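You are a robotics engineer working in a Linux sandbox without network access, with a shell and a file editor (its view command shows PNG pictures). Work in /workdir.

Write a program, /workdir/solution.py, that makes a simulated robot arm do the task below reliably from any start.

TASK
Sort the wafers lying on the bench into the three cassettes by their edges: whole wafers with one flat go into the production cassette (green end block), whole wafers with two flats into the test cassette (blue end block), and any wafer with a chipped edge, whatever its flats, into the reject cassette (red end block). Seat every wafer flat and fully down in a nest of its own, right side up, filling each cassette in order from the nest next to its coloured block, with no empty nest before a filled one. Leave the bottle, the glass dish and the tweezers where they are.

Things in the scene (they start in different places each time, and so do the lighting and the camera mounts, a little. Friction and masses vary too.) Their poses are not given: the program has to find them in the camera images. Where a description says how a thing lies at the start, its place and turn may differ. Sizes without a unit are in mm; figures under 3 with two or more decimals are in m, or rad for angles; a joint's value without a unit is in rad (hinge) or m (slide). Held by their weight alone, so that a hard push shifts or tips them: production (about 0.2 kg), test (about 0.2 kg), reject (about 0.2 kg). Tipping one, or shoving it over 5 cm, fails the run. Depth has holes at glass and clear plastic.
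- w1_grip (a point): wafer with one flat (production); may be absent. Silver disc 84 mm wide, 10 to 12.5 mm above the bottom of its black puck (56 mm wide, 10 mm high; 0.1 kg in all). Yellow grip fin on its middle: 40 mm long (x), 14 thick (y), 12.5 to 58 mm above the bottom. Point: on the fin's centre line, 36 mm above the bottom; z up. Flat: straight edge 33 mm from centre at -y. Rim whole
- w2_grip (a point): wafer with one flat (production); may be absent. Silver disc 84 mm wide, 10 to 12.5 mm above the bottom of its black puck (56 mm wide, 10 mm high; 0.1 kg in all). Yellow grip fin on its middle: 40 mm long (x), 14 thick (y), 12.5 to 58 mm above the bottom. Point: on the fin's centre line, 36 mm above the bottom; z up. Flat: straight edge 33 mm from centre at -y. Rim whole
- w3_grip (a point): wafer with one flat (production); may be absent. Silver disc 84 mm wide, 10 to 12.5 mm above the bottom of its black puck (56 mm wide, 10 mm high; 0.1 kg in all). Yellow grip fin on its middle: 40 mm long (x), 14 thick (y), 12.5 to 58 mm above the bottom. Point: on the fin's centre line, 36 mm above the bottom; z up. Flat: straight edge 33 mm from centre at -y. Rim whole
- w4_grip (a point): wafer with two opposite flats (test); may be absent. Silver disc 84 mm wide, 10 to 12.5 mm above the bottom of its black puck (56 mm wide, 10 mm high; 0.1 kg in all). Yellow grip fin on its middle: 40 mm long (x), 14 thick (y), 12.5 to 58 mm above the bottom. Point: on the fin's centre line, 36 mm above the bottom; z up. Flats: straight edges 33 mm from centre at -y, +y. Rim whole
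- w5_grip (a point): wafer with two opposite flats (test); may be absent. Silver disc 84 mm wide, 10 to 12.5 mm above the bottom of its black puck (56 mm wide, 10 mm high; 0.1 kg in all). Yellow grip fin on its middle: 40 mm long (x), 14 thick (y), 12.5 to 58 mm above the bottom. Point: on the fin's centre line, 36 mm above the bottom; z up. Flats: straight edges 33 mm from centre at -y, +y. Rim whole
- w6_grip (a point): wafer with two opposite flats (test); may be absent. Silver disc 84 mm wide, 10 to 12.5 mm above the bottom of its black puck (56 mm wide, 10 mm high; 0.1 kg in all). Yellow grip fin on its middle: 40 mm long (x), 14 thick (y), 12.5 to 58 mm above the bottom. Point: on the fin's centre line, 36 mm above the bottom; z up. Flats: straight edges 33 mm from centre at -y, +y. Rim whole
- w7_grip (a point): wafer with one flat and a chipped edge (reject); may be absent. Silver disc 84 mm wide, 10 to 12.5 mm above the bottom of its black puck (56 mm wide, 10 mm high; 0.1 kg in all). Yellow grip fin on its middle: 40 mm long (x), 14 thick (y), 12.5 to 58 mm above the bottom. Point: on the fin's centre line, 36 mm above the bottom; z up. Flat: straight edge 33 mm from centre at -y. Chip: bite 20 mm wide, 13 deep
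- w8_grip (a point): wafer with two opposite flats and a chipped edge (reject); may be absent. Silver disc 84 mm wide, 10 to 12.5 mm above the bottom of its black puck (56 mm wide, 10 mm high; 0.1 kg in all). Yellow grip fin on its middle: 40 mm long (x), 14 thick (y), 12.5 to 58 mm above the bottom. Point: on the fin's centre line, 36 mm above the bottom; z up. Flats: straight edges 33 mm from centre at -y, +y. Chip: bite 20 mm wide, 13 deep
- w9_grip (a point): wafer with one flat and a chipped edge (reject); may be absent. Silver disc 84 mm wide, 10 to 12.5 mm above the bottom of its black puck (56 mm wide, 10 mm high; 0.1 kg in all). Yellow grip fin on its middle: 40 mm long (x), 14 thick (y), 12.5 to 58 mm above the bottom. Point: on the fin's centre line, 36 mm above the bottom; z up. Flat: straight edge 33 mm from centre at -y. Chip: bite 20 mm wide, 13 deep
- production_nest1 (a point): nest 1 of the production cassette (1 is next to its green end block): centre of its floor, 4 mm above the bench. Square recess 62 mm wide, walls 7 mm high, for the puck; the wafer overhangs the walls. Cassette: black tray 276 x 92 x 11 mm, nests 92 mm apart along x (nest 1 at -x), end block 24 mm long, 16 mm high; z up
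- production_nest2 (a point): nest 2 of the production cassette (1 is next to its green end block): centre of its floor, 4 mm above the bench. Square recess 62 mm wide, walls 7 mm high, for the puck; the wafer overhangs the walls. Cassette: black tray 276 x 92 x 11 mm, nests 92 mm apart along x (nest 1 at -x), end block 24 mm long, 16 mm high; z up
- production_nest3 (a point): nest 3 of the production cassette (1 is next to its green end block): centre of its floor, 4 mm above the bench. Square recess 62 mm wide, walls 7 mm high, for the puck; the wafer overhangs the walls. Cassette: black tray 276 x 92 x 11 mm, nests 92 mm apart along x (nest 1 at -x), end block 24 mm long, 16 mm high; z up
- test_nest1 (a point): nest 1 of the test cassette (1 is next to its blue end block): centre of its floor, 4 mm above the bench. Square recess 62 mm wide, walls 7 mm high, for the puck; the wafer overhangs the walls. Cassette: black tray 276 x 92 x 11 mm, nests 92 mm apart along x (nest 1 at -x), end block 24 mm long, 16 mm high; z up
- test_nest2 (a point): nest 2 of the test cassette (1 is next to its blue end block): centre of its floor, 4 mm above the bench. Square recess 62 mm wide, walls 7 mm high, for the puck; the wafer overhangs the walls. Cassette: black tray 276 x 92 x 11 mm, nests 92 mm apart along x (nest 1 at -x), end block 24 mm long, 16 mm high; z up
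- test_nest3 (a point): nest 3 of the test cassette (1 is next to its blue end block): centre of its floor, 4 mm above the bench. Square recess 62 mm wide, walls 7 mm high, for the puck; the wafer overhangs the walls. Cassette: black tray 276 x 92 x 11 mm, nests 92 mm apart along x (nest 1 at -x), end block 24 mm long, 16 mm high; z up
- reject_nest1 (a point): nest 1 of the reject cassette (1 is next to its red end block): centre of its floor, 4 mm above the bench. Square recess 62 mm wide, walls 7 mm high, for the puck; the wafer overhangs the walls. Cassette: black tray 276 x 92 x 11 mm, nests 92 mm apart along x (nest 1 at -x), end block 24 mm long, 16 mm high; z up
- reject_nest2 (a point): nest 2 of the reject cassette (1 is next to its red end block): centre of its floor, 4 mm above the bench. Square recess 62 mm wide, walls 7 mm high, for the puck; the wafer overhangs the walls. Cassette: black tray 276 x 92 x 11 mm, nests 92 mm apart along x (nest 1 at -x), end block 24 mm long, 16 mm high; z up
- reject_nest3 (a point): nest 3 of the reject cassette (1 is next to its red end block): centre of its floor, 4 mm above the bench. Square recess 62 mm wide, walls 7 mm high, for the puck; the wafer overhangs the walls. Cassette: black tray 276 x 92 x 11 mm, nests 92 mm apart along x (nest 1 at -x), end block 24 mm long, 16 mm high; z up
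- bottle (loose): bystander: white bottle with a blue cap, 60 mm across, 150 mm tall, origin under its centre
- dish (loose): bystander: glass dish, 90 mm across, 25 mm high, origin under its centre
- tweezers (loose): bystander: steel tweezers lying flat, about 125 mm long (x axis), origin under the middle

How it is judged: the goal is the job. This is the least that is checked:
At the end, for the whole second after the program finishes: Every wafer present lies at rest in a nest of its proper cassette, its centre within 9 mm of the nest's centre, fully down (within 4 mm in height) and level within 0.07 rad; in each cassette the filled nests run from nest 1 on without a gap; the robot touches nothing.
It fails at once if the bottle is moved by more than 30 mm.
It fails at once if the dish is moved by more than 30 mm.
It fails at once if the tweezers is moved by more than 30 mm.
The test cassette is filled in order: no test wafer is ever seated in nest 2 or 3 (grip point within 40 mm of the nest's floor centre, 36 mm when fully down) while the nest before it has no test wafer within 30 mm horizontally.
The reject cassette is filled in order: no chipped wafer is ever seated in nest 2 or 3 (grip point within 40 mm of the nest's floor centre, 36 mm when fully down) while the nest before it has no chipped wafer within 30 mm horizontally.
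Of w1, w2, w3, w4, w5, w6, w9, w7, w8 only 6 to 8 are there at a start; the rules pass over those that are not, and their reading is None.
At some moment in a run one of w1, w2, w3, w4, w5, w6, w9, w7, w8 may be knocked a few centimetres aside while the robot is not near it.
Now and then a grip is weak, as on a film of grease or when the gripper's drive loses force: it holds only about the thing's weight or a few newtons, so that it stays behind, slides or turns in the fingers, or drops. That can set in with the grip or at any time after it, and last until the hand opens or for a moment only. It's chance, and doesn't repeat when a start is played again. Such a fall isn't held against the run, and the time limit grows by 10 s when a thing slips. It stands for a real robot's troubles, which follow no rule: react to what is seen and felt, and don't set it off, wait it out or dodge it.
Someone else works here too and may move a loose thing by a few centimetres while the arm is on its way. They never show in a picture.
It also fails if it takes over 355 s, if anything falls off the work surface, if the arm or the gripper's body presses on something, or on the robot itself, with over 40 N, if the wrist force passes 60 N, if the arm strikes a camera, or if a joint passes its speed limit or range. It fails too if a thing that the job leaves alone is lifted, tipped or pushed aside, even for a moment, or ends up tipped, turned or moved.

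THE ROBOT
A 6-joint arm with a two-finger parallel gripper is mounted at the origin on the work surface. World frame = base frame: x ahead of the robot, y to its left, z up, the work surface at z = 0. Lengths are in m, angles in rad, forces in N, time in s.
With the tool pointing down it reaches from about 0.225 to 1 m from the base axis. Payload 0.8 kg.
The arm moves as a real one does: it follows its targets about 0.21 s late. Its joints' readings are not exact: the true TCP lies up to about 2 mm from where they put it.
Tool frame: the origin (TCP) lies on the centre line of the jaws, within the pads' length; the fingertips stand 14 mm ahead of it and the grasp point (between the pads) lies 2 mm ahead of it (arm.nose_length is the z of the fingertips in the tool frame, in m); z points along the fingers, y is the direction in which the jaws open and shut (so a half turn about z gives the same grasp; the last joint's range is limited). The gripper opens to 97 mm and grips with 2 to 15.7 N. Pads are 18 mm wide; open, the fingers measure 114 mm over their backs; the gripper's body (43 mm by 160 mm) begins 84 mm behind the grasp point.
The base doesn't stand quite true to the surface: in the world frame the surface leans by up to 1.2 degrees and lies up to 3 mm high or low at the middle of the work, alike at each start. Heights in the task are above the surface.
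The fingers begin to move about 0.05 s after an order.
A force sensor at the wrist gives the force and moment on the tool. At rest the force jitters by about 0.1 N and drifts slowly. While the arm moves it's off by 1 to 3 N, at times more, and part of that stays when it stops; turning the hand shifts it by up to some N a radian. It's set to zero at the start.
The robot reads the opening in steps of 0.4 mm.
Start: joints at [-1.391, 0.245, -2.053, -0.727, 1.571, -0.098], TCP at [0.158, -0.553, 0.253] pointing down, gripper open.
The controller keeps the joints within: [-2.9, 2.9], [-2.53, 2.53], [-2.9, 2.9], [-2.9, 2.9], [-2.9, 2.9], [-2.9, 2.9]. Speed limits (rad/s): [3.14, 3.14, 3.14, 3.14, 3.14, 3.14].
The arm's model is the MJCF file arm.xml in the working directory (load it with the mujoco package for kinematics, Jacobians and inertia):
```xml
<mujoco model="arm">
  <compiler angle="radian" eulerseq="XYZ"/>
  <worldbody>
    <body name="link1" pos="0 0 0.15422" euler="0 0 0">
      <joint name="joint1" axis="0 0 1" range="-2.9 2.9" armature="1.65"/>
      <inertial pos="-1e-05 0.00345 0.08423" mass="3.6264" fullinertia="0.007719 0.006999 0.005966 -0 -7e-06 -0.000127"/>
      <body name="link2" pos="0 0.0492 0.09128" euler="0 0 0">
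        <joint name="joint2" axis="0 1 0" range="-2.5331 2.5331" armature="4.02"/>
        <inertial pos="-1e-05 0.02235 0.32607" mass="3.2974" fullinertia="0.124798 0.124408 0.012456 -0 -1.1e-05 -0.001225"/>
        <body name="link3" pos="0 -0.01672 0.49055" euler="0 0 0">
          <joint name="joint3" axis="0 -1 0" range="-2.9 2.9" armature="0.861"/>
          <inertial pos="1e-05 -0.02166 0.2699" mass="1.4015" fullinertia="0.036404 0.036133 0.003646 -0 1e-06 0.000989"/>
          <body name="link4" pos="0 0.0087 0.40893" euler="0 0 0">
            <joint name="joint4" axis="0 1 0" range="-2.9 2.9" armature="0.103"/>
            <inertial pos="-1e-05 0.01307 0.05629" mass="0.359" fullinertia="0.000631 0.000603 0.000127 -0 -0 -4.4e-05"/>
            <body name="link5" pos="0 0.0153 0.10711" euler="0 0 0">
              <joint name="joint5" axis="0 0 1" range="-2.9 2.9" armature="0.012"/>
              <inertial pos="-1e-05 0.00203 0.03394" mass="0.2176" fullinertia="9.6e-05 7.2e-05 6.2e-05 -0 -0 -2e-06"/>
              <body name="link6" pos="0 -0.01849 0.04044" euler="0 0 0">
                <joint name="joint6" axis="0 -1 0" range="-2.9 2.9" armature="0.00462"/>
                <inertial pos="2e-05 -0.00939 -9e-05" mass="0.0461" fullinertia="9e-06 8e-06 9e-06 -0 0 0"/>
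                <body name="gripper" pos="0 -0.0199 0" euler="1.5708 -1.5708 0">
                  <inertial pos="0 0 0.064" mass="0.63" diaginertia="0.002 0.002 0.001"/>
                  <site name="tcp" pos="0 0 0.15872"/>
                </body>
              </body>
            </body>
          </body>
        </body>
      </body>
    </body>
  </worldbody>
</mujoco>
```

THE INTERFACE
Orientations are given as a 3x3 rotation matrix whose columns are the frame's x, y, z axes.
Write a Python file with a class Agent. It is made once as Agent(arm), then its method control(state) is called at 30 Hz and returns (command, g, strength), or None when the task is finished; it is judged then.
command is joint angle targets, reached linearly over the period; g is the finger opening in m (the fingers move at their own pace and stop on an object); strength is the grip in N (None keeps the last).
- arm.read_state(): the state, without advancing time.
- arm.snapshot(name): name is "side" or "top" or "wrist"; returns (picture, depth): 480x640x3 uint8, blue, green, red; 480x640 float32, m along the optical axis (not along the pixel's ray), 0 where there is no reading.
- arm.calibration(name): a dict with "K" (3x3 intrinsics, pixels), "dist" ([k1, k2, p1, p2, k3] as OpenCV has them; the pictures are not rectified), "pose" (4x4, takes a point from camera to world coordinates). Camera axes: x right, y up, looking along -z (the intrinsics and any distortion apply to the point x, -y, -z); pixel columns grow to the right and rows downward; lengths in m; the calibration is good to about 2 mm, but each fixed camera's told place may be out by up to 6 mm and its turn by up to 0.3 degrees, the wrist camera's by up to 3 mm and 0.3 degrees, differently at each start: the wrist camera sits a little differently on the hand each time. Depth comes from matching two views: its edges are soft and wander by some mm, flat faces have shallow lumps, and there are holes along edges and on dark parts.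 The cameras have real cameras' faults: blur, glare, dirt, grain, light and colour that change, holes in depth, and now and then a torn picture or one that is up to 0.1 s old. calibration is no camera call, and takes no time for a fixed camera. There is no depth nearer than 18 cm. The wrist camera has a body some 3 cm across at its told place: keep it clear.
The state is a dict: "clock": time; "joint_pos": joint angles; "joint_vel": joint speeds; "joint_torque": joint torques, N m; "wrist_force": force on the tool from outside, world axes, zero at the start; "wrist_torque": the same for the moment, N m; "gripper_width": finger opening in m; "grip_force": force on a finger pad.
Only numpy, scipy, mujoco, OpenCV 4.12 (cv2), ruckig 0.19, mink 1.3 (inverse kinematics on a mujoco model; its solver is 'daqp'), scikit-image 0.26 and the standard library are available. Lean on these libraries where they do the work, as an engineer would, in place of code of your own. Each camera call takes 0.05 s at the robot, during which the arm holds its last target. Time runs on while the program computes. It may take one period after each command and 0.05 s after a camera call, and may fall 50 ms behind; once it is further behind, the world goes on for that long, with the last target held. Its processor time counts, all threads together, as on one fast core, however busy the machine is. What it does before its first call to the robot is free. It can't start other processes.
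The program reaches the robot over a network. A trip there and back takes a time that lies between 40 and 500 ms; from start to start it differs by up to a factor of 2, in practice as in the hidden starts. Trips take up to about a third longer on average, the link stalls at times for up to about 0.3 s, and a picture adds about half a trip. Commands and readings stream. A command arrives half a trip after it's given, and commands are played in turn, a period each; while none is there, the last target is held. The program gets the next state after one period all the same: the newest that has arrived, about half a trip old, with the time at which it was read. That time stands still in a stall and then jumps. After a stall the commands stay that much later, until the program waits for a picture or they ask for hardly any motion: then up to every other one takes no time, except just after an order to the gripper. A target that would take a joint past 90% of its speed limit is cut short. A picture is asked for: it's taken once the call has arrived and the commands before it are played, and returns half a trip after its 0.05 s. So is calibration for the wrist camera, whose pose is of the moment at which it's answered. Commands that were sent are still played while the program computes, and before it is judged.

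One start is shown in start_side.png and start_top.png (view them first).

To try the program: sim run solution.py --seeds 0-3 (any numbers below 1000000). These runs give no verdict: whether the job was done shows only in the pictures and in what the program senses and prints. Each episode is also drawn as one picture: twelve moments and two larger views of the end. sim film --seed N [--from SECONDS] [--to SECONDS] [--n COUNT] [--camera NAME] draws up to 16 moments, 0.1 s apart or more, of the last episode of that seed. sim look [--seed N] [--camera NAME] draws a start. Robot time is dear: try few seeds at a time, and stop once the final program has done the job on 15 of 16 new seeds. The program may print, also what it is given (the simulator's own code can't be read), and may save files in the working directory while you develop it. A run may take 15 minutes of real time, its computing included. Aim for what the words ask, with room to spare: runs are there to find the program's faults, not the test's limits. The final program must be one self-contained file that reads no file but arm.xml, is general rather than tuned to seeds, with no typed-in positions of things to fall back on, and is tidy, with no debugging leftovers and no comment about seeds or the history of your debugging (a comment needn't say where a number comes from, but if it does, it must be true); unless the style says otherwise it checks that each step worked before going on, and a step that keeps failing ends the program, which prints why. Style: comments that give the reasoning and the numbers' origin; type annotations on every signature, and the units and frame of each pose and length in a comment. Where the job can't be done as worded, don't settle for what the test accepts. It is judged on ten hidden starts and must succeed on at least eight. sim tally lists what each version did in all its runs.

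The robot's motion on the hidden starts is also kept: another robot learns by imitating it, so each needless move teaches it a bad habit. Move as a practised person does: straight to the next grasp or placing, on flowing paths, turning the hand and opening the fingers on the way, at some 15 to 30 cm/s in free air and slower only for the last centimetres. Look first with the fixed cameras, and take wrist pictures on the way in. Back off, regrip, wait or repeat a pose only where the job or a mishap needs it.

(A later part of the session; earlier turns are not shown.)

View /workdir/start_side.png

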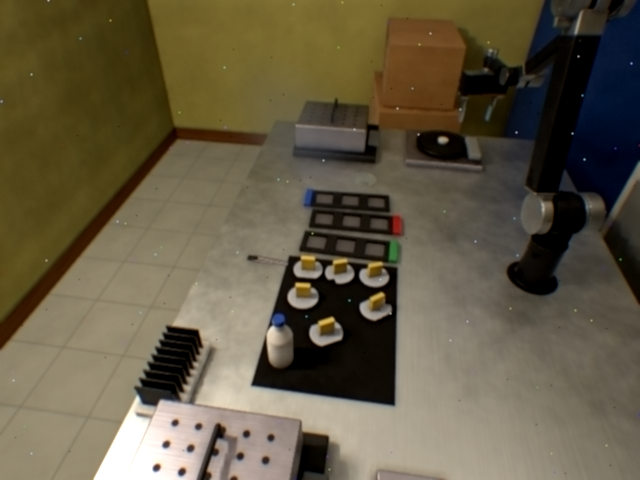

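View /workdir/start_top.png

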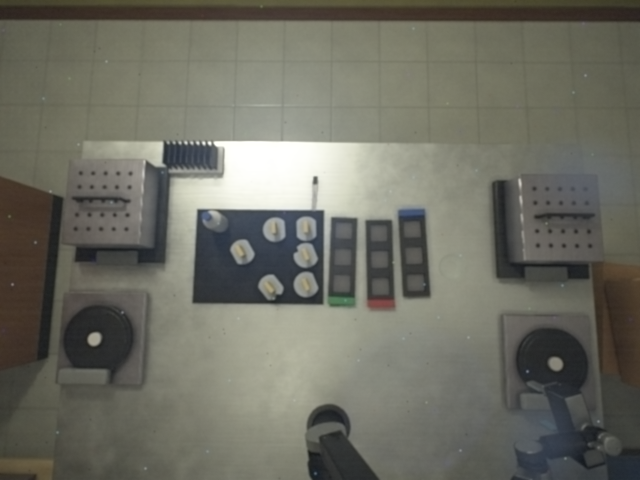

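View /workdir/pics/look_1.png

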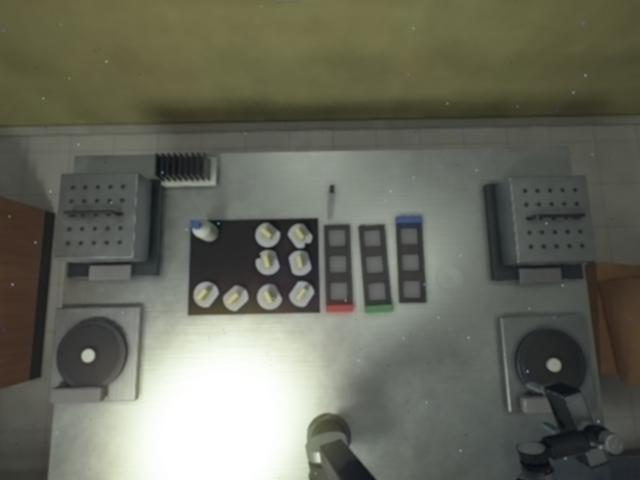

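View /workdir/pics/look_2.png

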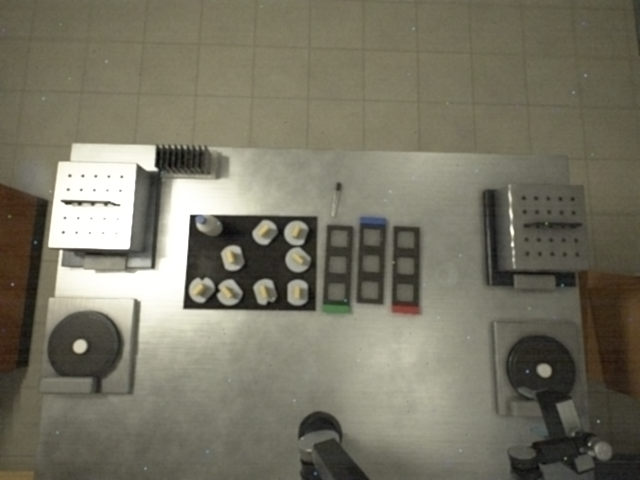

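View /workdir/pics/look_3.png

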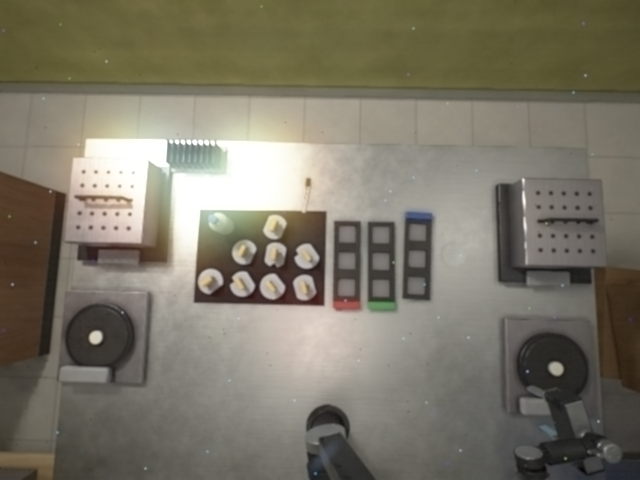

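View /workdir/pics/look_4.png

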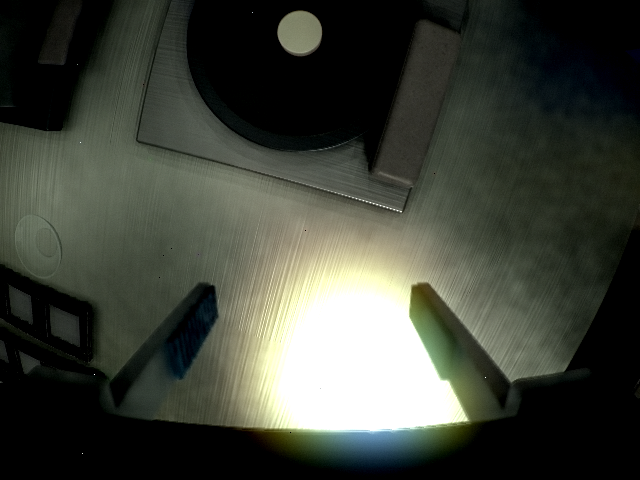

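```bash
cd /workdir; mkdir -p data; cat > probe0.py <<'E'
import numpy as np, pickle, time, os, mujoco
np.set_printoptions(precision=4, suppress=True)
class Agent:
    def __init__(s, arm):
        s.arm=arm; d={}
        print([a for a in dir(arm) if not a.startswith('_')], arm.nose_length)
        print(arm.read_state())
        for n in ['top','side','wrist']:
            t=arm.read_state()['clock']
            d[n]=[arm.snapshot(n) for i in range(2)]
            t1=arm.read_state()['clock']
            d[n+'_cal']=arm.calibration(n)
            print(n,t,t1,arm.read_state()['clock'],d[n+'_cal'])
        d['state']=arm.read_state()
        k=len([f for f in os.listdir('data') if f.startswith('p0')])
        pickle.dump(d,open('data/p0_%d.pkl'%k,'wb'))
        s.n=0
    def control(s,st):
        s.n+=1
        print(round(st['clock'],3),end=' ')
        if s.n>30: return None
        return st['joint_pos'],0.097,None
E
sim run probe0.py --seeds 0
```

```text
seed 0: ran (3.81 s)
  peaks (forces smoothed over 0.04 s; joint_speed as a share of its limit): {'wrist_N': 0.02, 'joint_speed': 0.0}
  printed:
    ['IKError', 'calibration', 'nose_length', 'read_state', 'snapshot'] 0.014
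    {'clock': 0.0, 'joint_pos': array([-1.3914,  0.2458, -2.0532, -0.7262,  1.5708, -0.0984]), 'joint_vel': array([ 0.0021, -0.0013, -0.0041, -0.0022, -0.0032,  0.0002]), 'joint_torque': array([  0.2739, -13.5857,   9.9896,  -1.5531,  -0.0035,   0.0247]), 'wrist_force': array([0., 0., 0.]), 'wrist_torque': array([-0.    , -0.0006,  0.0003]), 'grip_force': 0.0, 'gripper_width': 0.09639}
    top 0.0 0.3833 0.3833 {'K': array([[349.6933,   0.    , 320.8467],
           [  0.    , 349.48  , 244.4067],
           [  0.    ,   0.    ,   1.    ]]), 'dist': array([0., 0., 0., 0., 0.]), 'pose': array([[-0.0072,  0.9929, -0.1189,  0.4856],
           [-0.9999, -0.0058,  0.012 ,  0.0205],
           [ 0.0113,  0.119 ,  0.9928,  1.1885],
           [ 0.    ,  0.    ,  0.    ,  1.    ]])}
    side 0.3833 0.825 0.825 {'K': array([[438.3467,   0.    , 319.5   ],
           [  0.    , 438.3467, 239.5   ],
           [  0.    ,   0.    ,   1.    ]]), 'dist': array([-0.05,  0.06,  0.  ,  0.  ,  0.  ]), 'pose': array([[-0.9909,  0.1063, -0.0832,  0.5144],
           [-0.1315, -0.6215,  0.7723,  1.0064],
           [ 0.0304,  0.7761,  0.6298,  0.866 ],
           [ 0.    ,  0.    ,  0.    ,  1.    ]])}
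    wrist 0.825 1.25 1.3833 {'K': array([[341.1,   0. , 319.5],
           [  0. , 338. , 239.5],
           [  0. ,   0. ,   1. ]]), 'dist': array([-0.1828,  0.02  ,  0.    ,  0.    ,  0.    ]), 'pose': array([[-0.9617,  0.2641,  0.0728,  0.1763],
           [-0.2739, -0.9263, -0.2586, -0.6228],
           [-0.0009, -0.2687,  0.9632,  0.3904],
           [ 0.    ,  0.    ,  0.    ,  1.    ]])}
    1.383 1.408 1.45 1.475 1.517 1.55 1.583 1.608 1.633 1.683 1.708 1.742 1.775 1.808 1.842 1.883 1.908 1.95 1.983 2.008 2.042 2.083 2.108 2.15 2.175 2.208 2.242 2.283 2.308 2.342 2.383 
seed 0 drawn, picture: /workdir/pics/film_1_0.png
1 run
```

```bash
cd /workdir; cat > an0.py <<'E'
import pickle, numpy as np, cv2, mujoco
np.set_printoptions(precision=4, suppress=True)
d=pickle.load(open('data/p0_0.pkl','rb'))
m=mujoco.MjModel.from_xml_path('arm.xml'); D=mujoco.MjData(m)
D.qpos[:]=d['state']['joint_pos']; mujoco.mj_kinematics(m,D)
T=np.eye(4);T[:3,:3]=D.site_xmat[0].reshape(3,3);T[:3,3]=D.site_xpos[0]
print(T); print(np.linalg.inv(T)@d['wrist_cal']['pose'])
out=[]
for n in ['top','side','wrist']:
    im,dep=d[n][0]; c=d[n+'_cal']
    u,v=np.meshgrid(np.arange(640.),np.arange(480.))
    p=cv2.undistortPointsIter(np.stack([u,v],-1).reshape(-1,1,2),c['K'],c['dist'],None,None,(3,30,1e-6)).reshape(480,640,2)
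    P=np.stack([p[...,0]*dep,-p[...,1]*dep,-dep],-1)@c['pose'][:3,:3].T+c['pose'][:3,3]
    z=cv2.applyColorMap(np.clip((P[...,2]+.02)/.1*255,0,255).astype(np.uint8),cv2.COLORMAP_JET); z[dep==0]=0
    out.append(np.hstack([im,z]))
    if n!='wrist':
        ok=(dep>0)&(abs(P[...,2])<.03)&(P[...,0]>.15)&(P[...,0]<.9)&(abs(P[...,1])<.5)
        Q=P[ok]
        for i in range(6):
            A=np.c_[Q[:,0]-.55,Q[:,1],np.ones(len(Q))]; co=np.linalg.lstsq(A,Q[:,2],rcond=None)[0]; r=Q[:,2]-A@co; Q=Q[abs(r)<2*r.std()]
        print(n,co,r.std())
        # ortho
        X,Y=np.meshgrid(np.arange(.9,.3,-.001),np.arange(.55,-.5,-.001),indexing='ij')
        W=np.stack([X,Y,X*0+.012],-1); C=(W-c['pose'][:3,3])@c['pose'][:3,:3]*[1,-1,-1]
        uv=cv2.projectPoints(C.reshape(-1,3),np.zeros(3),np.zeros(3),c['K'],c['dist'])[0].reshape(*X.shape,2).astype(np.float32)
        cv2.imwrite(f'pics/o_{n}.png',cv2.remap(im,uv[...,0],uv[...,1],cv2.INTER_CUBIC))
cv2.imwrite('pics/a.png',np.vstack(out))
cv2.imwrite('pics/b.png',np.vstack([cv2.imread('pics/o_top.png'),cv2.imread('pics/o_side.png')]))
E
python an0.py
```

View /workdir/pics/a.png

View /workdir/pics/b.png

```text
[[ 0.2742 -0.9617 -0.0004  0.1576]
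 [-0.9617 -0.2742  0.002  -0.5525]
 [-0.002  -0.0002 -1.      0.2518]
 [ 0.      0.      0.      1.    ]]
[[-0.0003  0.9638  0.2668  0.0725]
 [ 1.      0.0001  0.0007  0.0013]
 [ 0.0007  0.2668 -0.9638 -0.1388]
 [ 0.      0.      0.      1.    ]]
top [-0.0128 -0.0073  0.0046] 0.0022537267599481974
side [-0.0167 -0.0076 -0.003 ] 0.002175596431492828
```

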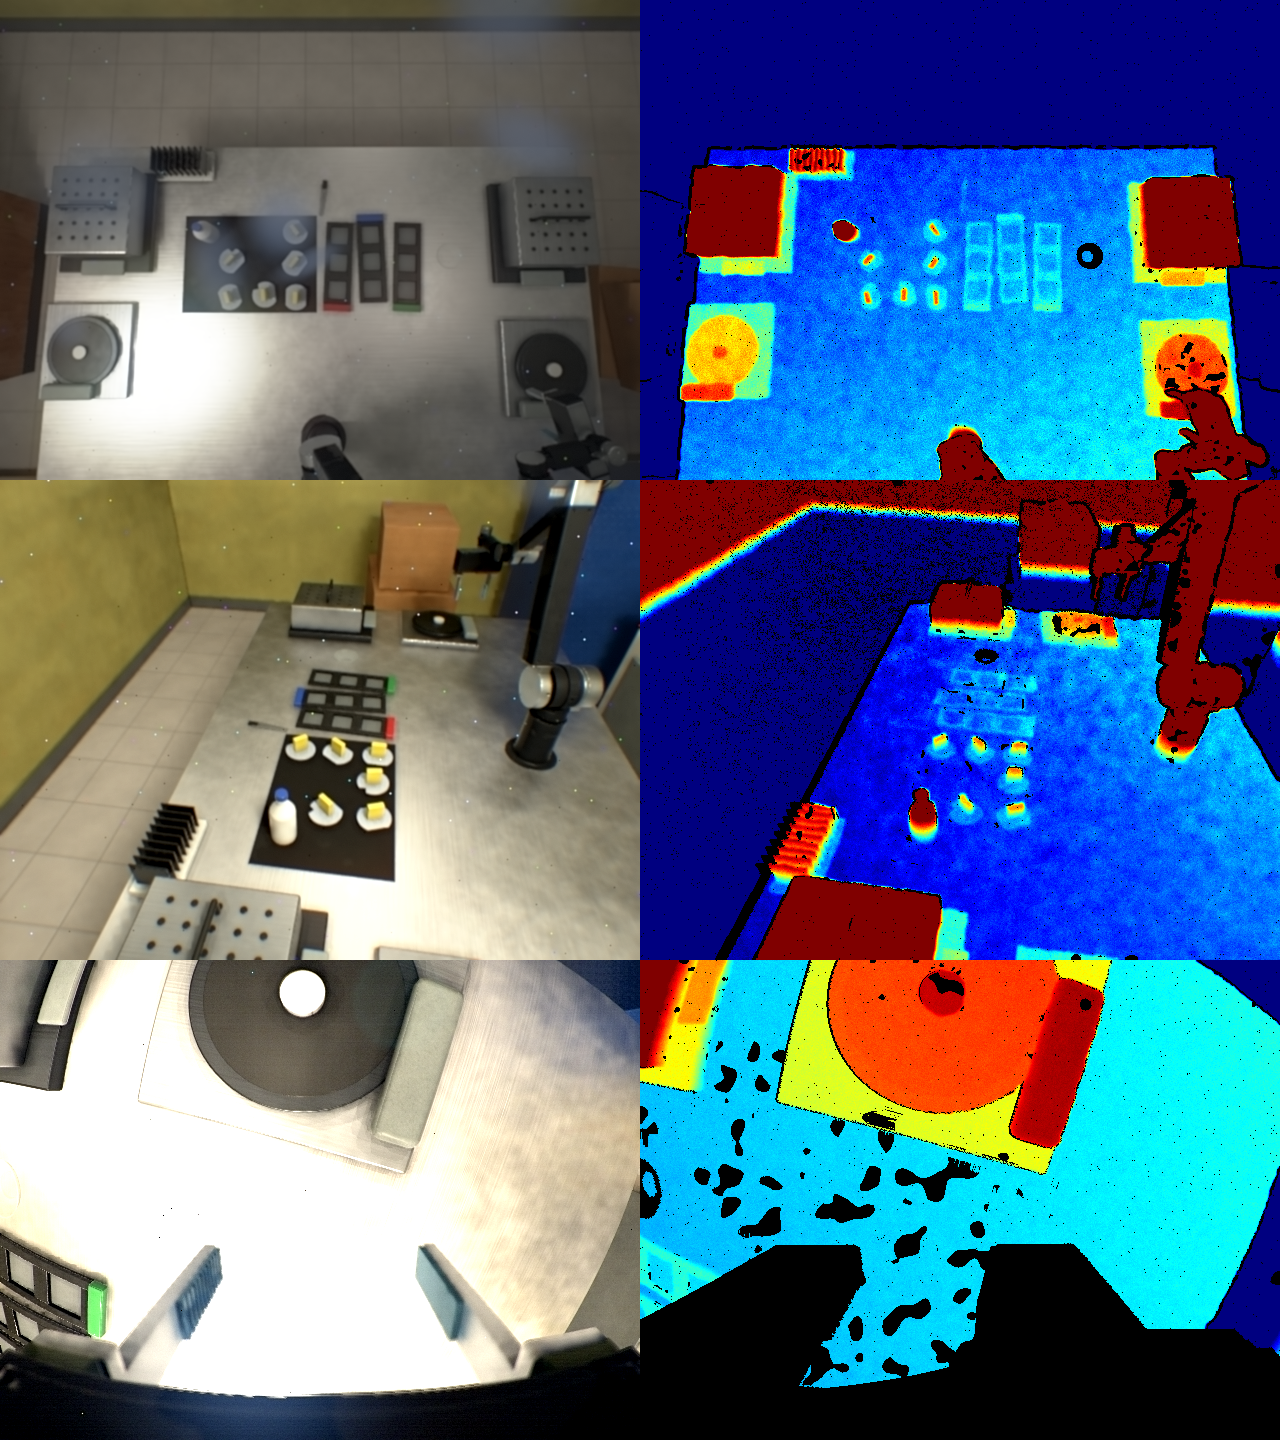

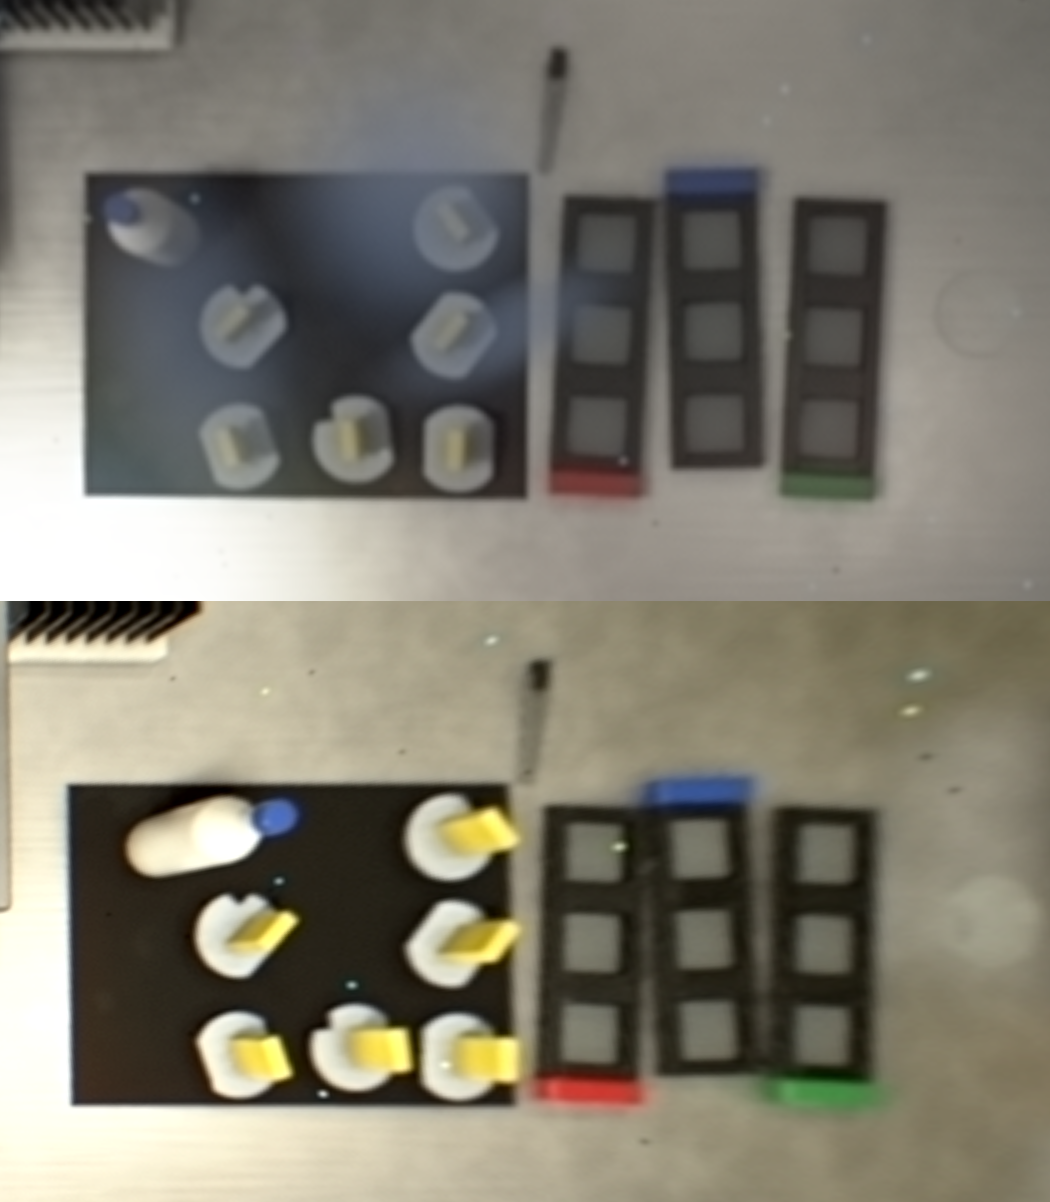

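```bash
cd /workdir; cat > probe1.py <<'E'
import numpy as np, pickle, os, mujoco, cv2
from scipy.spatial.transform import Rotation as Ro
np.set_printoptions(precision=4, suppress=True)
m=mujoco.MjModel.from_xml_path('arm.xml'); D=mujoco.MjData(m)
def fk(q):
    D.qpos[:]=q; mujoco.mj_kinematics(m,D); T=np.eye(4);T[:3,:3]=D.site_xmat[0].reshape(3,3);T[:3,3]=D.site_xpos[0]; return T
def ik(T,q):
    q=q.copy(); J=np.zeros((6,6))
    for i in range(8):
        C=fk(q); mujoco.mj_comPos(m,D); mujoco.mj_jacSite(m,D,J[:3],J[3:],0)
        q+=np.linalg.solve(J,np.r_[T[:3,3]-C[:3,3],Ro.from_matrix(T[:3,:3]@C[:3,:3].T).as_rotvec()])
    return q
def pose(p):
    c,s=np.cos(p[3]),np.sin(p[3]);T=np.eye(4);T[:3,:3]=[[c,s,0],[s,-c,0],[0,0,-1]];T[:3,3]=p[:3];return T
def cloud(dep,c,P):
    u,v=np.meshgrid(np.arange(640.),np.arange(480.))
    if 'r' not in c: c['r']=cv2.undistortPointsIter(np.stack([u,v],-1).reshape(-1,1,2),c['K'],c['dist'],None,None,(3,20,1e-6)).reshape(480,640,2)
    p=c['r']
    return np.stack([p[...,0]*dep,-p[...,1]*dep,-dep],-1)@P[:3,:3].T+P[:3,3]
class Agent:
    def __init__(s,arm):
        s.arm=arm; s.st=arm.read_state(); s.q=s.st['joint_pos'].copy(); s.g=.097; s.log=[]; s.pics=[]
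        s.cal={n:arm.calibration(n) for n in ['top','side','wrist']}
        T=fk(s.q); s.M=np.linalg.inv(T)@s.cal['wrist']['pose']; s.p=np.r_[T[:3,3],np.arctan2(T[1,0],T[0,0])]
        s.gen=s.run()
    def snap(s,n,tag):
        im,dep=s.arm.snapshot(n); st=s.arm.read_state()
        P=s.cal[n]['pose'] if n!='wrist' else fk(st['joint_pos'])@s.M
        s.pics.append(dict(name=n,tag=tag,im=im,dep=dep,pose=P,tcp=fk(st['joint_pos']),st=st)); return im,dep,cloud(dep,s.cal[n],P)
    def go(s,p,v=.25,w=12):
        p=np.array(p); a=s.p.copy(); n=int(30*max(.5,1.5*np.linalg.norm(p[:3]-a[:3])/v,abs(p[3]-a[3])))
        for i in range(n+w):
            u=min(1,(i+1)/n); s.p=a+(p-a)*u*u*(3-2*u); s.q=ik(pose(s.p),s.q); yield
    def run(s):
        s.snap('side','start'); im,dep,P=s.snap('top','start')
        tab=lambda x,y:-.0145*(x-.55)-.0075*y
        h=P[...,2]-tab(P[...,0],P[...,1]); R=(dep>0)&(P[...,0]>.35)&(P[...,0]<.76)&(P[...,1]>-.05)&(P[...,1]<.47)
        h-=np.median(h[R])
        n,L=cv2.connectedComponents((R&(h>.032)).astype(np.uint8)); W=[]
        for i in range(1,n):
            k=L==i
            if k.sum()>12 and h[k].max()<.08:
                Q=P[k][:,:2]; e=np.linalg.eigh(np.cov(Q.T))[1][:,1]; e*=-np.sign(e[1]); W.append(np.r_[Q.mean(0),np.arctan2(e[1],e[0])])
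        W.sort(key=lambda w:-w[1]); print(np.array(W))
        for w in W[-5:]:
            s.g=.05
            yield from s.go([w[0]-.03*np.cos(w[2]),w[1]-.03*np.sin(w[2]),.125,w[2]])
            im,dep,P=s.snap('wrist','pick')
        print('cal',np.linalg.inv(fk(s.arm.read_state()['joint_pos']))@s.arm.calibration('wrist')['pose']-s.M)
        k=(dep>0)&(np.linalg.norm(P[...,:2]-w[:2],axis=-1)<.04)&(P[...,2]>.048); Q=P[k]; c=Q.mean(0); print(c,w)
        yield from s.go([c[0],c[1],.09,w[2]],w=0)
        yield from s.go([c[0],c[1],.044,w[2]])
        s.g=0
        for i in range(30): yield
        s.snap('wrist','gripped')
        yield from s.go([c[0],c[1],.12,w[2]],w=0)
        yield from s.go([.56,-.0,.12,-1.57]); s.snap('wrist','place')
        yield from s.go([.47,-.11,.08,-1.57]); s.snap('wrist','place'); s.snap('top','mid')
        yield from s.go([.65,-.23,.08,-1.0]); s.snap('wrist','place'); s.snap('top','mid')
        yield from s.go([.33,-.0,.08,-1.57]); s.snap('side','held')
        yield from s.go([.33,-.0,.056,-1.57]); f=s.st['wrist_force'][2]
        for i in range(60):
            s.p[2]-=.01/30; s.q=ik(pose(s.p),s.q); yield
            if s.st['wrist_force'][2]-f>4: break
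        for i in range(20): yield
        s.g=.05
        for i in range(20): yield
        yield from s.go([.33,-.0,.09,-1.57])
        yield from s.go([.55,.05,.09,-1.57]); s.snap('wrist','oblique')
    def control(s,st):
        s.st=st
        try: next(s.gen)
        except StopIteration:
            k=len([f for f in os.listdir('data') if f.startswith('p1')])
            for c in s.cal.values(): c.pop('r',None)
            pickle.dump(dict(cal=s.cal,pics=s.pics,log=s.log,M=s.M),open('data/p1_%d_%d.pkl'%(k,os.getpid()),'wb')); return None
        s.log.append((st,s.q.copy(),s.g))
        return s.q,s.g,15.
E
time sim run probe1.py --seeds 0-2; ls data
```

```text
seed 0: ran (38.25 s, 0.14 s of it while the program computed)
  peaks (forces smoothed over 0.04 s; joint_speed as a share of its limit): {'wrist_N': 35.27, 'joint_speed': 0.52}
  printed:
    [[ 0.4527  0.3079 -2.762 ]
     [ 0.5751  0.3069 -0.7393]
     [ 0.4625  0.1926 -3.1073]
     [ 0.6731  0.0961 -2.6111]
     [ 0.5635  0.0951 -0.6484]
     [ 0.4522  0.0895 -3.1304]]
    cal [[ 0.  0. -0.  0.]
     [ 0. -0. -0.  0.]
     [-0. -0. -0. -0.]
     [ 0.  0.  0.  0.]]
    [0.4485 0.0893 0.0622] [ 0.4522  0.0895 -3.1304]
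seed 1: ran (32.02 s, 0.2 s of it while the program computed)
  peaks (forces smoothed over 0.04 s; joint_speed as a share of its limit): {'wrist_N': 31.02, 'joint_speed': 0.47}
  printed:
    [[ 0.4631  0.4149 -0.7154]
     [ 0.4461  0.3123 -0.7541]
     [ 0.6646  0.2083 -2.4607]
     [ 0.5671  0.2029 -2.5915]
     [ 0.452   0.2012 -2.6377]
     [ 0.6573  0.0944 -2.3409]
     [ 0.5652  0.0931 -2.861 ]
     [ 0.4565  0.0905 -0.7402]]
    cal [[ 0.0012 -0.      0.     -0.0003]
     [-0.     -0.0012 -0.0003 -0.0002]
     [-0.      0.      0.      0.    ]
     [ 0.      0.      0.      0.    ]]
    [0.4634 0.084  0.0611] [ 0.4565  0.0905 -0.7402]
seed 2: ran (36.07 s, 0.14 s of it while the program computed)
  peaks (forces smoothed over 0.04 s; joint_speed as a share of its limit): {'wrist_N': 29.25, 'joint_speed': 0.52}; upsets: ['w1 was moved 19 mm at 4.2 s']
  printed:
    [[ 0.4679  0.4065 -0.782 ]
     [ 0.464   0.313  -2.4619]
     [ 0.5754  0.3078 -2.8178]
     [ 0.6668  0.2018 -0.67  ]
     [ 0.4651  0.1929 -2.74  ]
     [ 0.6657  0.0924 -0.3465]
     [ 0.5769  0.0894 -2.1687]
     [ 0.4646  0.0848 -3.1001]]
    cal [[-0.0003  0.     -0.      0.0002]
     [-0.      0.0003  0.0001 -0.0001]
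     [-0.     -0.     -0.      0.    ]
     [ 0.      0.      0.      0.    ]]
    [0.4599 0.0839 0.0606] [ 0.4646  0.0848 -3.1001]
seed 0 drawn, picture: /workdir/pics/film_4_0.png
seed 1 drawn, picture: /workdir/pics/film_4_1.png
seed 2 drawn, picture: /workdir/pics/film_4_2.png
3 run
p0_0.pkl
p1_0_2277.pkl
p1_1_2278.pkl
p1_2_2279.pkl

real	0m42.748s
user	0m0.039s
sys	0m0.013s
```

```bash
cd /workdir; cat > an1.py <<'E'
import pickle,glob,cv2,numpy as np
from probe1 import fk
for i,f in enumerate(sorted(glob.glob('data/p1_*'))):
    d=pickle.load(open(f,'rb')); print(d['M'], d['cal']['wrist']['K'],d['cal']['wrist']['dist'])
    w=[p['im'] for p in d['pics'] if p['name']=='wrist']
    held=[p['im'] for p in d['pics'] if p['tag']=='held'][0]
    w.append(cv2.resize(held[150:270,360:520],None,fx=4,fy=4,interpolation=cv2.INTER_CUBIC)); w.append([p['im'] for p in d['pics'] if p['tag']=='mid'][0])
    cv2.imwrite(f'pics/w{i}.png',np.vstack([np.hstack(w[j:j+3]) for j in range(0,12,3)]))
    if i==0:
        for st,q,g in d['log'][-230:-100:3]: print(round(st['clock'],2),fk(q)[:3,3],fk(st['joint_pos'])[:3,3],st['wrist_force'].round(1),g,st['gripper_width'],round(st['grip_force'],1))
        k=[j for j,l in enumerate(d['log']) if l[2]==0][0]
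        for st,q,g in d['log'][k-70:k+100:2]: print(round(st['clock'],2),fk(q)[:3,3],fk(st['joint_pos'])[:3,3],st['wrist_force'].round(1),g,st['gripper_width'],round(st['grip_force'],1))
E
python an1.py
```

View /workdir/pics/w0.png

View /workdir/pics/w1.png

View /workdir/pics/w2.png

```text
[[-0.0003  0.9638  0.2667  0.0725]
 [ 1.      0.0001  0.0007  0.0013]
 [ 0.0007  0.2667 -0.9638 -0.1388]
 [ 0.      0.      0.      1.    ]] [[341.1   0.  319.5]
 [  0.  338.  239.5]
 [  0.    0.    1. ]] [-0.1828  0.02    0.      0.      0.    ]
22.62 [ 0.49  -0.115  0.08 ] [ 0.5517 -0.1622  0.0786] [-0.1 -0.4 -0.5] 0 0.014280000000000001 14.6
22.73 [ 0.4695 -0.1003  0.08  ] [ 0.5325 -0.1482  0.0786] [ 1.1 -2.4 -0.6] 0 0.014280000000000001 14.6
22.82 [ 0.4493 -0.0857  0.08  ] [ 0.5143 -0.1349  0.0787] [ 0.6  0.2 -0.8] 0 0.014280000000000001 14.6
22.92 [ 0.4296 -0.0716  0.08  ] [ 0.4941 -0.1202  0.0788] [ 1.5 -0.1 -1.1] 0 0.014280000000000001 14.6
23.02 [ 0.4109 -0.0582  0.08  ] [ 0.4738 -0.1054  0.0788] [ 1.   0.5 -1.6] 0 0.014280000000000001 14.6
23.12 [ 0.3934 -0.0456  0.08  ] [ 0.4522 -0.0896  0.0789] [-1.2  0.4 -4.2] 0 0.014280000000000001 14.6
23.22 [ 0.3775 -0.0341  0.08  ] [ 0.4343 -0.0766  0.0789] [ 1.8 -0.3 -0.9] 0 0.014280000000000001 14.6
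23.32 [ 0.3633 -0.0239  0.08  ] [ 0.4141 -0.062   0.079 ] [-1.8  0.5 -0.5] 0 0.014280000000000001 14.6
23.42 [ 0.3512 -0.0153  0.08  ] [ 0.3981 -0.0503  0.079 ] [-0.8  0.9 -1.2] 0 0.014280000000000001 14.6
23.52 [ 0.3416 -0.0083  0.08  ] [ 0.3807 -0.0377  0.0791] [ 0.2 -0.4 -2.5] 0 0.014280000000000001 14.6
23.62 [ 0.3347 -0.0034  0.08  ] [ 0.3665 -0.0275  0.0791] [-0.7 -1.3 -1.3] 0 0.014280000000000001 14.6
23.73 [ 0.3308 -0.0006  0.08  ] [ 0.3544 -0.0188  0.0794] [-2.2 -0.6 -2.2] 0 0.014280000000000001 14.6
23.82 [0.33 0.   0.08] [ 0.345  -0.0118  0.0802] [ 0.3 -0.9 -1.8] 0 0.014280000000000001 14.6
23.93 [ 0.33 -0.    0.08] [ 0.3381 -0.0064  0.0811] [-0.3 -0.5 -1.3] 0 0.014280000000000001 14.6
24.02 [ 0.33 -0.    0.08] [ 0.334  -0.003   0.0817] [-0.3  0.5 -1.4] 0 0.014280000000000001 14.6
24.12 [ 0.33 -0.    0.08] [ 0.3321 -0.0014  0.0814] [-0.5 -0.4 -1.1] 0 0.014280000000000001 14.6
24.23 [ 0.33   -0.      0.0797] [ 0.3312 -0.0006  0.0808] [-0.6  0.  -1.1] 0 0.014280000000000001 14.6
24.49 [ 0.33   -0.      0.0758] [ 0.3302 -0.0001  0.0801] [-0.1 -0.  -1.4] 0 0.014280000000000001 14.6
24.59 [0.33   0.     0.0692] [ 0.3302 -0.0001  0.08  ] [-0.4 -0.3 -1.5] 0 0.014280000000000001 14.6
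24.68 [0.33   0.     0.0622] [ 0.3305 -0.0001  0.0792] [-0.1  0.1 -1.1] 0 0.014280000000000001 14.6
24.79 [0.33   0.     0.0572] [ 0.3306 -0.0001  0.0753] [ 0.3 -0.1 -1.7] 0 0.014280000000000001 14.6
24.89 [0.33  0.    0.056] [ 0.3303 -0.      0.0694] [-0.1 -0.1 -1.7] 0 0.014280000000000001 14.6
24.99 [0.33  0.    0.056] [0.33   0.     0.0633] [ 0.6 -0.5 -2.1] 0 0.014280000000000001 14.6
25.08 [0.33  0.    0.056] [0.3297 0.0001 0.0588] [ 0.2  0.1 -0.9] 0 0.014280000000000001 14.6
25.19 [0.33  0.    0.056] [0.3296 0.0001 0.0566] [-0.  -0.3 -1.2] 0 0.014280000000000001 14.6
25.28 [ 0.33   -0.      0.0557] [0.3299 0.     0.0563] [-0.1 -0.  -1.1] 0 0.014280000000000001 14.6
25.39 [0.33   0.     0.0547] [0.3301 0.     0.0563] [-0.6 -0.  -1.2] 0 0.014280000000000001 14.6
25.49 [ 0.33   -0.      0.0537] [ 0.3302 -0.      0.0563] [-0.4 -0.2 -1.4] 0 0.014280000000000001 14.6
25.58 [0.33   0.     0.0527] [ 0.3302 -0.      0.0559] [-0.3 -0.  -1.2] 0 0.014280000000000001 14.6
25.69 [ 0.33   -0.      0.0517] [ 0.3301 -0.      0.0549] [-0.1 -0.  -1.4] 0 0.014280000000000001 14.6
25.78 [0.33   0.     0.0507] [0.3301 0.     0.0539] [-0.5 -0.1 -1.4] 0 0.014280000000000001 14.6
25.89 [ 0.33   -0.      0.0497] [0.33   0.     0.0528] [-0.2  0.2 -1.5] 0 0.014280000000000001 14.6
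25.99 [ 0.33   -0.      0.0487] [0.33   0.     0.0518] [-0.5 -0.3 -1.1] 0 0.014280000000000001 14.6
26.09 [0.33   0.     0.0477] [0.33   0.     0.0508] [ 0.3 -0.3 -1.3] 0 0.014280000000000001 14.6
26.19 [ 0.33   -0.      0.0467] [0.33   0.     0.0498] [-0.4 -0.2 -1.4] 0 0.014280000000000001 14.6
26.28 [ 0.33   -0.      0.0457] [0.33   0.     0.0489] [-0.2 -0.3 -1.4] 0 0.014280000000000001 14.6
26.39 [0.33   0.     0.0447] [0.33   0.     0.0478] [-0.5 -0.3 -1.5] 0 0.014280000000000001 14.6
26.49 [ 0.33  -0.     0.044] [ 0.3304 -0.0001  0.0472] [-1.   0.1  4.7] 0 0.013923 14.9
26.59 [ 0.33  -0.     0.044] [ 0.3307 -0.0001  0.0469] [-2.7  1.6 16. ] 0 0.013923 15.1
26.69 [ 0.33  -0.     0.044] [ 0.3307 -0.0001  0.0469] [-4.6  1.5 26. ] 0 0.013923 15.1
26.79 [ 0.33  -0.     0.044] [ 0.3307 -0.0001  0.0468] [-5.   1.6 29.6] 0 0.014280000000000001 15.1
26.8 [ 0.33  -0.     0.044] [ 0.3307 -0.0001  0.0468] [-5.   1.4 29.4] 0 0.014280000000000001 15.1
26.98 [ 0.33  -0.     0.044] [ 0.3307 -0.0001  0.0468] [-5.3  1.6 30.6] 0 0.014280000000000001 15.1
27.09 [ 0.33  -0.     0.044] [ 0.3307 -0.0001  0.0468] [-5.3  1.6 30.6] 0 0.014280000000000001 15.1
12.23 [0.4572 0.1094 0.125 ] [0.4895 0.1039 0.1251] [-0.5  1.4  0.5] 0.05 0.049980000000000004 0.0
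12.3 [0.4519 0.1097 0.125 ] [0.4825 0.1043 0.1251] [ 1.2 -0.2  0.6] 0.05 0.049980000000000004 0.0
12.37 [0.4473 0.11   0.125 ] [0.4757 0.1048 0.1251] [-0.1 -0.8 -0.4] 0.05 0.049980000000000004 0.0
12.43 [0.4432 0.1102 0.125 ] [0.4692 0.1052 0.1251] [ 0.6 -0.9  0.3] 0.05 0.049980000000000004 0.0
12.5 [0.4398 0.1104 0.125 ] [0.4632 0.1056 0.1252] [-1.   0.4  2.1] 0.05 0.049980000000000004 0.0
12.57 [0.4372 0.1106 0.125 ] [0.4576 0.106  0.1252] [0.8 0.6 1. ] 0.05 0.049980000000000004 0.0
12.63 [0.4354 0.1107 0.125 ] [0.4525 0.1063 0.1252] [0.4 0.4 1.2] 0.05 0.049980000000000004 0.0
12.7 [0.4345 0.1107 0.125 ] [0.448  0.1066 0.1252] [-0.1  0.3  2.3] 0.05 0.049980000000000004 0.0
12.76 [0.4344 0.1107 0.125 ] [0.4446 0.1068 0.1252] [-0.4  0.   1.8] 0.05 0.049980000000000004 0.0
12.83 [0.4344 0.1107 0.125 ] [0.441  0.107  0.1252] [1.  0.8 0.3] 0.05 0.049980000000000004 0.0
12.89 [0.4344 0.1107 0.125 ] [0.4389 0.1072 0.1252] [1.2 0.7 0.2] 0.05 0.049980000000000004 0.0
12.97 [0.4344 0.1107 0.125 ] [0.437  0.1073 0.1252] [0.8 1.  0.7] 0.05 0.049980000000000004 0.0
13.03 [0.4344 0.1107 0.125 ] [0.4361 0.1078 0.1252] [0.4 0.8 0.7] 0.05 0.049980000000000004 0.0
13.09 [0.4344 0.1107 0.125 ] [0.4356 0.1083 0.1251] [ 0.7  1.7 -0.1] 0.05 0.049980000000000004 0.0
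13.17 [0.4347 0.1104 0.1246] [0.4351 0.109  0.1251] [0.6 1.3 0.6] 0.05 0.049980000000000004 0.0
13.49 [0.4374 0.1079 0.1214] [0.4344 0.1106 0.125 ] [0.7 0.9 0.1] 0.05 0.049980000000000004 0.0
13.56 [0.4419 0.1038 0.1159] [0.4344 0.1107 0.125 ] [0.8 0.9 0.3] 0.05 0.049980000000000004 0.0
13.62 [0.4474 0.0987 0.1092] [0.4345 0.1107 0.1251] [1.  0.9 0.1] 0.05 0.049980000000000004 0.0
13.68 [0.4532 0.0934 0.1023] [0.435  0.1108 0.1254] [ 1.1  0.5 -0.3] 0.05 0.049980000000000004 0.0
13.75 [0.4583 0.0887 0.0961] [0.4361 0.1104 0.1248] [1.4 1.  1. ] 0.05 0.049980000000000004 0.0
13.82 [0.462  0.0853 0.0917] [0.4375 0.1073 0.1196] [ 1.5  0.7 -1.3] 0.05 0.049980000000000004 0.0
13.89 [0.4634 0.084  0.09  ] [0.4413 0.1031 0.1135] [ 0.7 -0.5 -0.1] 0.05 0.049980000000000004 0.0
13.96 [0.4634 0.084  0.0878] [0.4468 0.0985 0.1072] [0.4 2.2 0.7] 0.05 0.049980000000000004 0.0
14.02 [0.4634 0.084  0.0819] [0.4511 0.0945 0.1019] [ 0.9 -0.2 -0.9] 0.05 0.049980000000000004 0.0
14.08 [0.4634 0.084  0.0738] [0.4554 0.0905 0.0966] [ 1.8  0.5 -0.1] 0.05 0.049980000000000004 0.0
14.16 [0.4634 0.084  0.0647] [0.459  0.0874 0.0925] [1.3 1.3 1.1] 0.05 0.049980000000000004 0.0
14.22 [0.4634 0.084  0.0559] [0.4612 0.0858 0.0894] [0.3 0.6 1.8] 0.05 0.049980000000000004 0.0
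14.29 [0.4634 0.084  0.0488] [0.4625 0.085  0.085 ] [0.6 1.3 1.1] 0.05 0.049980000000000004 0.0
14.35 [0.4634 0.084  0.0446] [0.4634 0.0846 0.0796] [0.5 0.7 0.8] 0.05 0.049980000000000004 0.0
14.43 [0.4634 0.084  0.044 ] [0.4642 0.0844 0.0712] [0.9 0.9 0.1] 0.05 0.049980000000000004 0.0
14.49 [0.4634 0.084  0.044 ] [0.4646 0.0843 0.0632] [ 0.6  2.1 -0.9] 0.05 0.049980000000000004 0.0
14.56 [0.4634 0.084  0.044 ] [0.4647 0.0842 0.0559] [ 0.3  1.9 -0.8] 0.05 0.049980000000000004 0.0
14.62 [0.4634 0.084  0.044 ] [0.4645 0.0841 0.0503] [1.  1.5 0.1] 0.05 0.049980000000000004 0.0
14.68 [0.4634 0.084  0.044 ] [0.4645 0.0841 0.0475] [ 0.8  0.8 -0.2] 0.05 0.049980000000000004 0.0
14.75 [0.4634 0.084  0.044 ] [0.4647 0.0841 0.046 ] [ 1.   0.7 -0.3] 0.05 0.049980000000000004 0.0
14.82 [0.4634 0.084  0.044 ] [0.4649 0.0841 0.0454] [0.8 0.6 0.2] 0 0.049980000000000004 0.0
14.89 [0.4634 0.084  0.044 ] [0.4651 0.0841 0.0452] [0.8 0.9 0. ] 0 0.049980000000000004 0.0
14.96 [0.4634 0.084  0.044 ] [0.4651 0.0841 0.0451] [ 0.6  0.9 -0. ] 0 0.049980000000000004 0.0
15.03 [0.4634 0.084  0.044 ] [0.4652 0.0841 0.045 ] [0.6 0.7 0.1] 0 0.044982 0.0
15.09 [0.4634 0.084  0.044 ] [0.4651 0.0841 0.0449] [0.6 0.7 0.3] 0 0.036414 0.0
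15.16 [0.4634 0.084  0.044 ] [0.4651 0.0841 0.0448] [0.6 0.8 0.2] 0 0.026775 0.0
15.22 [0.4634 0.084  0.044 ] [0.4648 0.084  0.0446] [0.2 0.3 0.2] 0 0.016779 0.2
15.29 [0.4634 0.084  0.044 ] [0.4647 0.084  0.0447] [0.5 0.3 2.7] 0 0.014280000000000001 14.7
15.36 [0.4634 0.084  0.044 ] [0.4647 0.084  0.0447] [1.1 0.2 2.7] 0 0.014280000000000001 14.7
15.42 [0.4634 0.084  0.044 ] [0.4647 0.084  0.0447] [1.5 0.1 2.8] 0 0.014280000000000001 14.7
15.49 [0.4634 0.084  0.044 ] [0.4647 0.084  0.0447] [1.6 0.3 2.7] 0 0.014280000000000001 14.7
15.53 [0.4634 0.084  0.044 ] [0.4646 0.084  0.0447] [1.7 0.5 2.7] 0 0.014280000000000001 14.7
15.62 [0.4634 0.084  0.044 ] [0.4646 0.084  0.0447] [1.9 0.7 2.9] 0 0.014280000000000001 14.7
15.68 [0.4634 0.084  0.044 ] [0.4645 0.084  0.0447] [1.9 0.9 3.2] 0 0.014280000000000001 14.7
15.76 [0.4634 0.084  0.044 ] [0.4644 0.084  0.0447] [2.  1.1 3.4] 0 0.014280000000000001 14.7
15.82 [0.4634 0.084  0.045 ] [0.4644 0.084  0.0447] [2.  1.2 3.6] 0 0.014280000000000001 14.7
16.07 [0.4634 0.084  0.0519] [0.4643 0.084  0.0447] [2.2 1.1 4. ] 0 0.014280000000000001 14.7
16.14 [0.4634 0.084  0.0637] [0.4643 0.084  0.0447] [1.9 1.1 4.1] 0 0.014280000000000001 14.7
16.2 [0.4634 0.084  0.0782] [0.4643 0.084  0.0447] [2.1 1.1 4.3] 0 0.014280000000000001 14.7
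16.27 [0.4634 0.084  0.0932] [0.4636 0.0839 0.0447] [3.1 1.9 5.2] 0 0.014280000000000001 14.7
16.33 [0.4634 0.084  0.1067] [0.4606 0.0838 0.0457] [ 0.4  0.9 -2.2] 0 0.014280000000000001 14.6
16.41 [0.4634 0.084  0.1163] [0.4591 0.0837 0.0535] [ 1.2  1.  -2.7] 0 0.014280000000000001 14.6
16.48 [0.4634 0.084  0.12  ] [0.4584 0.0837 0.064 ] [-0.2  1.1 -3. ] 0 0.014280000000000001 14.6
16.54 [0.4653 0.0823 0.12  ] [0.4571 0.0836 0.0759] [-0.2  0.2 -2. ] 0 0.014280000000000001 14.6
16.61 [0.4706 0.0777 0.12  ] [0.4557 0.0835 0.0877] [ 1.2  0.1 -1.8] 0 0.014280000000000001 14.6
16.68 [0.4785 0.0708 0.12  ] [0.4559 0.0835 0.0982] [ 0.7  0.7 -0.3] 0 0.014280000000000001 14.6
16.73 [0.4884 0.0622 0.12  ] [0.4565 0.0834 0.1046] [ 0.8  2.  -0.9] 0 0.014280000000000001 14.6
16.81 [0.4997 0.0524 0.12  ] [0.4588 0.0819 0.1095] [-0.1  1.7 -1.5] 0 0.014280000000000001 14.6
16.88 [0.5117 0.042  0.12  ] [0.4636 0.0788 0.1123] [-0.1  1.7 -1.5] 0 0.014280000000000001 14.6
16.93 [0.5237 0.0316 0.12  ] [0.4691 0.0745 0.114 ] [1.2 1.  0.1] 0 0.014280000000000001 14.6
17.01 [0.535  0.0218 0.12  ] [0.4785 0.067  0.117 ] [ 0.8  0.4 -0.3] 0 0.014280000000000001 14.6
17.07 [0.5449 0.0131 0.12  ] [0.4886 0.0589 0.1183] [-0.4  0.5 -2.3] 0 0.014280000000000001 14.6
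17.13 [0.5528 0.0062 0.12  ] [0.498  0.051  0.1187] [-0.1  1.8 -1.7] 0 0.014280000000000001 14.6
17.21 [0.5581 0.0017 0.12  ] [0.5106 0.0402 0.1187] [-0.5  1.3 -3.3] 0 0.014280000000000001 14.6
17.27 [0.56 0.   0.12] [0.5203 0.0318 0.1187] [-0.2 -2.  -3.1] 0 0.014280000000000001 14.6
17.34 [ 0.56 -0.    0.12] [0.5319 0.0218 0.1186] [-0.3 -1.8 -4.3] 0 0.014280000000000001 14.6
17.41 [0.56 0.   0.12] [0.5407 0.0141 0.1186] [-0.4 -1.6 -2.2] 0 0.014280000000000001 14.6
17.48 [ 0.56 -0.    0.12] [0.5473 0.0082 0.1186] [ 1.2 -1.1 -1.6] 0 0.014280000000000001 14.6
17.54 [0.56 0.   0.12] [0.5514 0.0045 0.1186] [ 0.4  0.9 -1.2] 0 0.014280000000000001 14.6
17.61 [0.56 0.   0.12] [0.5536 0.0024 0.1185] [-1.3 -0.1 -1.3] 0 0.014280000000000001 14.6
17.68 [ 0.56 -0.    0.12] [0.5554 0.0013 0.1188] [-0.6 -0.3 -1.4] 0 0.014280000000000001 14.6
17.92 [ 0.5585 -0.0019  0.1193] [0.5589 0.0004 0.1197] [-0.1  0.1 -1.3] 0 0.014280000000000001 14.6
17.98 [ 0.5543 -0.007   0.1175] [0.5592 0.0003 0.1198] [-0.5 -0.1 -1.5] 0 0.014280000000000001 14.6
18.04 [ 0.5478 -0.0149  0.1146] [0.5594 0.0002 0.1199] [-0.5  0.1 -1.4] 0 0.014280000000000001 14.6
18.11 [ 0.5397 -0.0248  0.111 ] [ 0.5594 -0.0002  0.1198] [-0.1  0.3 -1.3] 0 0.014280000000000001 14.6
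18.18 [ 0.5303 -0.0363  0.1068] [ 0.5596 -0.002   0.1199] [-0.7  0.3 -1.4] 0 0.014280000000000001 14.6
18.25 [ 0.5202 -0.0487  0.1023] [ 0.5593 -0.0063  0.1201] [0.7 0.4 0.2] 0 0.014280000000000001 14.6
18.32 [ 0.5098 -0.0613  0.0977] [ 0.5542 -0.0124  0.1176] [ 1.3  1.4 -1.6] 0 0.014280000000000001 14.6
18.38 [ 0.4997 -0.0737  0.0932] [ 0.5475 -0.0193  0.1144] [ 0.8 -0.5 -0.8] 0 0.014280000000000001 14.6
18.45 [ 0.4903 -0.0852  0.089 ] [ 0.5375 -0.0304  0.11  ] [-0.8  0.9 -0.6] 0 0.014280000000000001 14.6
[[-0.0003  0.9638  0.2667  0.0725]
 [ 1.      0.0001  0.0008  0.0013]
 [ 0.0007  0.2667 -0.9638 -0.1388]
 [ 0.      0.      0.      1.    ]] [[341.1   0.  319.5]
 [  0.  338.  239.5]
 [  0.    0.    1. ]] [-0.1828  0.02    0.      0.      0.    ]
[[-0.0003  0.9638  0.2667  0.0725]
 [ 1.      0.0001  0.0007  0.0013]
 [ 0.0007  0.2667 -0.9638 -0.1388]
 [ 0.      0.      0.      1.    ]] [[341.1   0.  319.5]
 [  0.  338.  239.5]
 [  0.    0.    1. ]] [-0.1828  0.02    0.      0.      0.    ]
```

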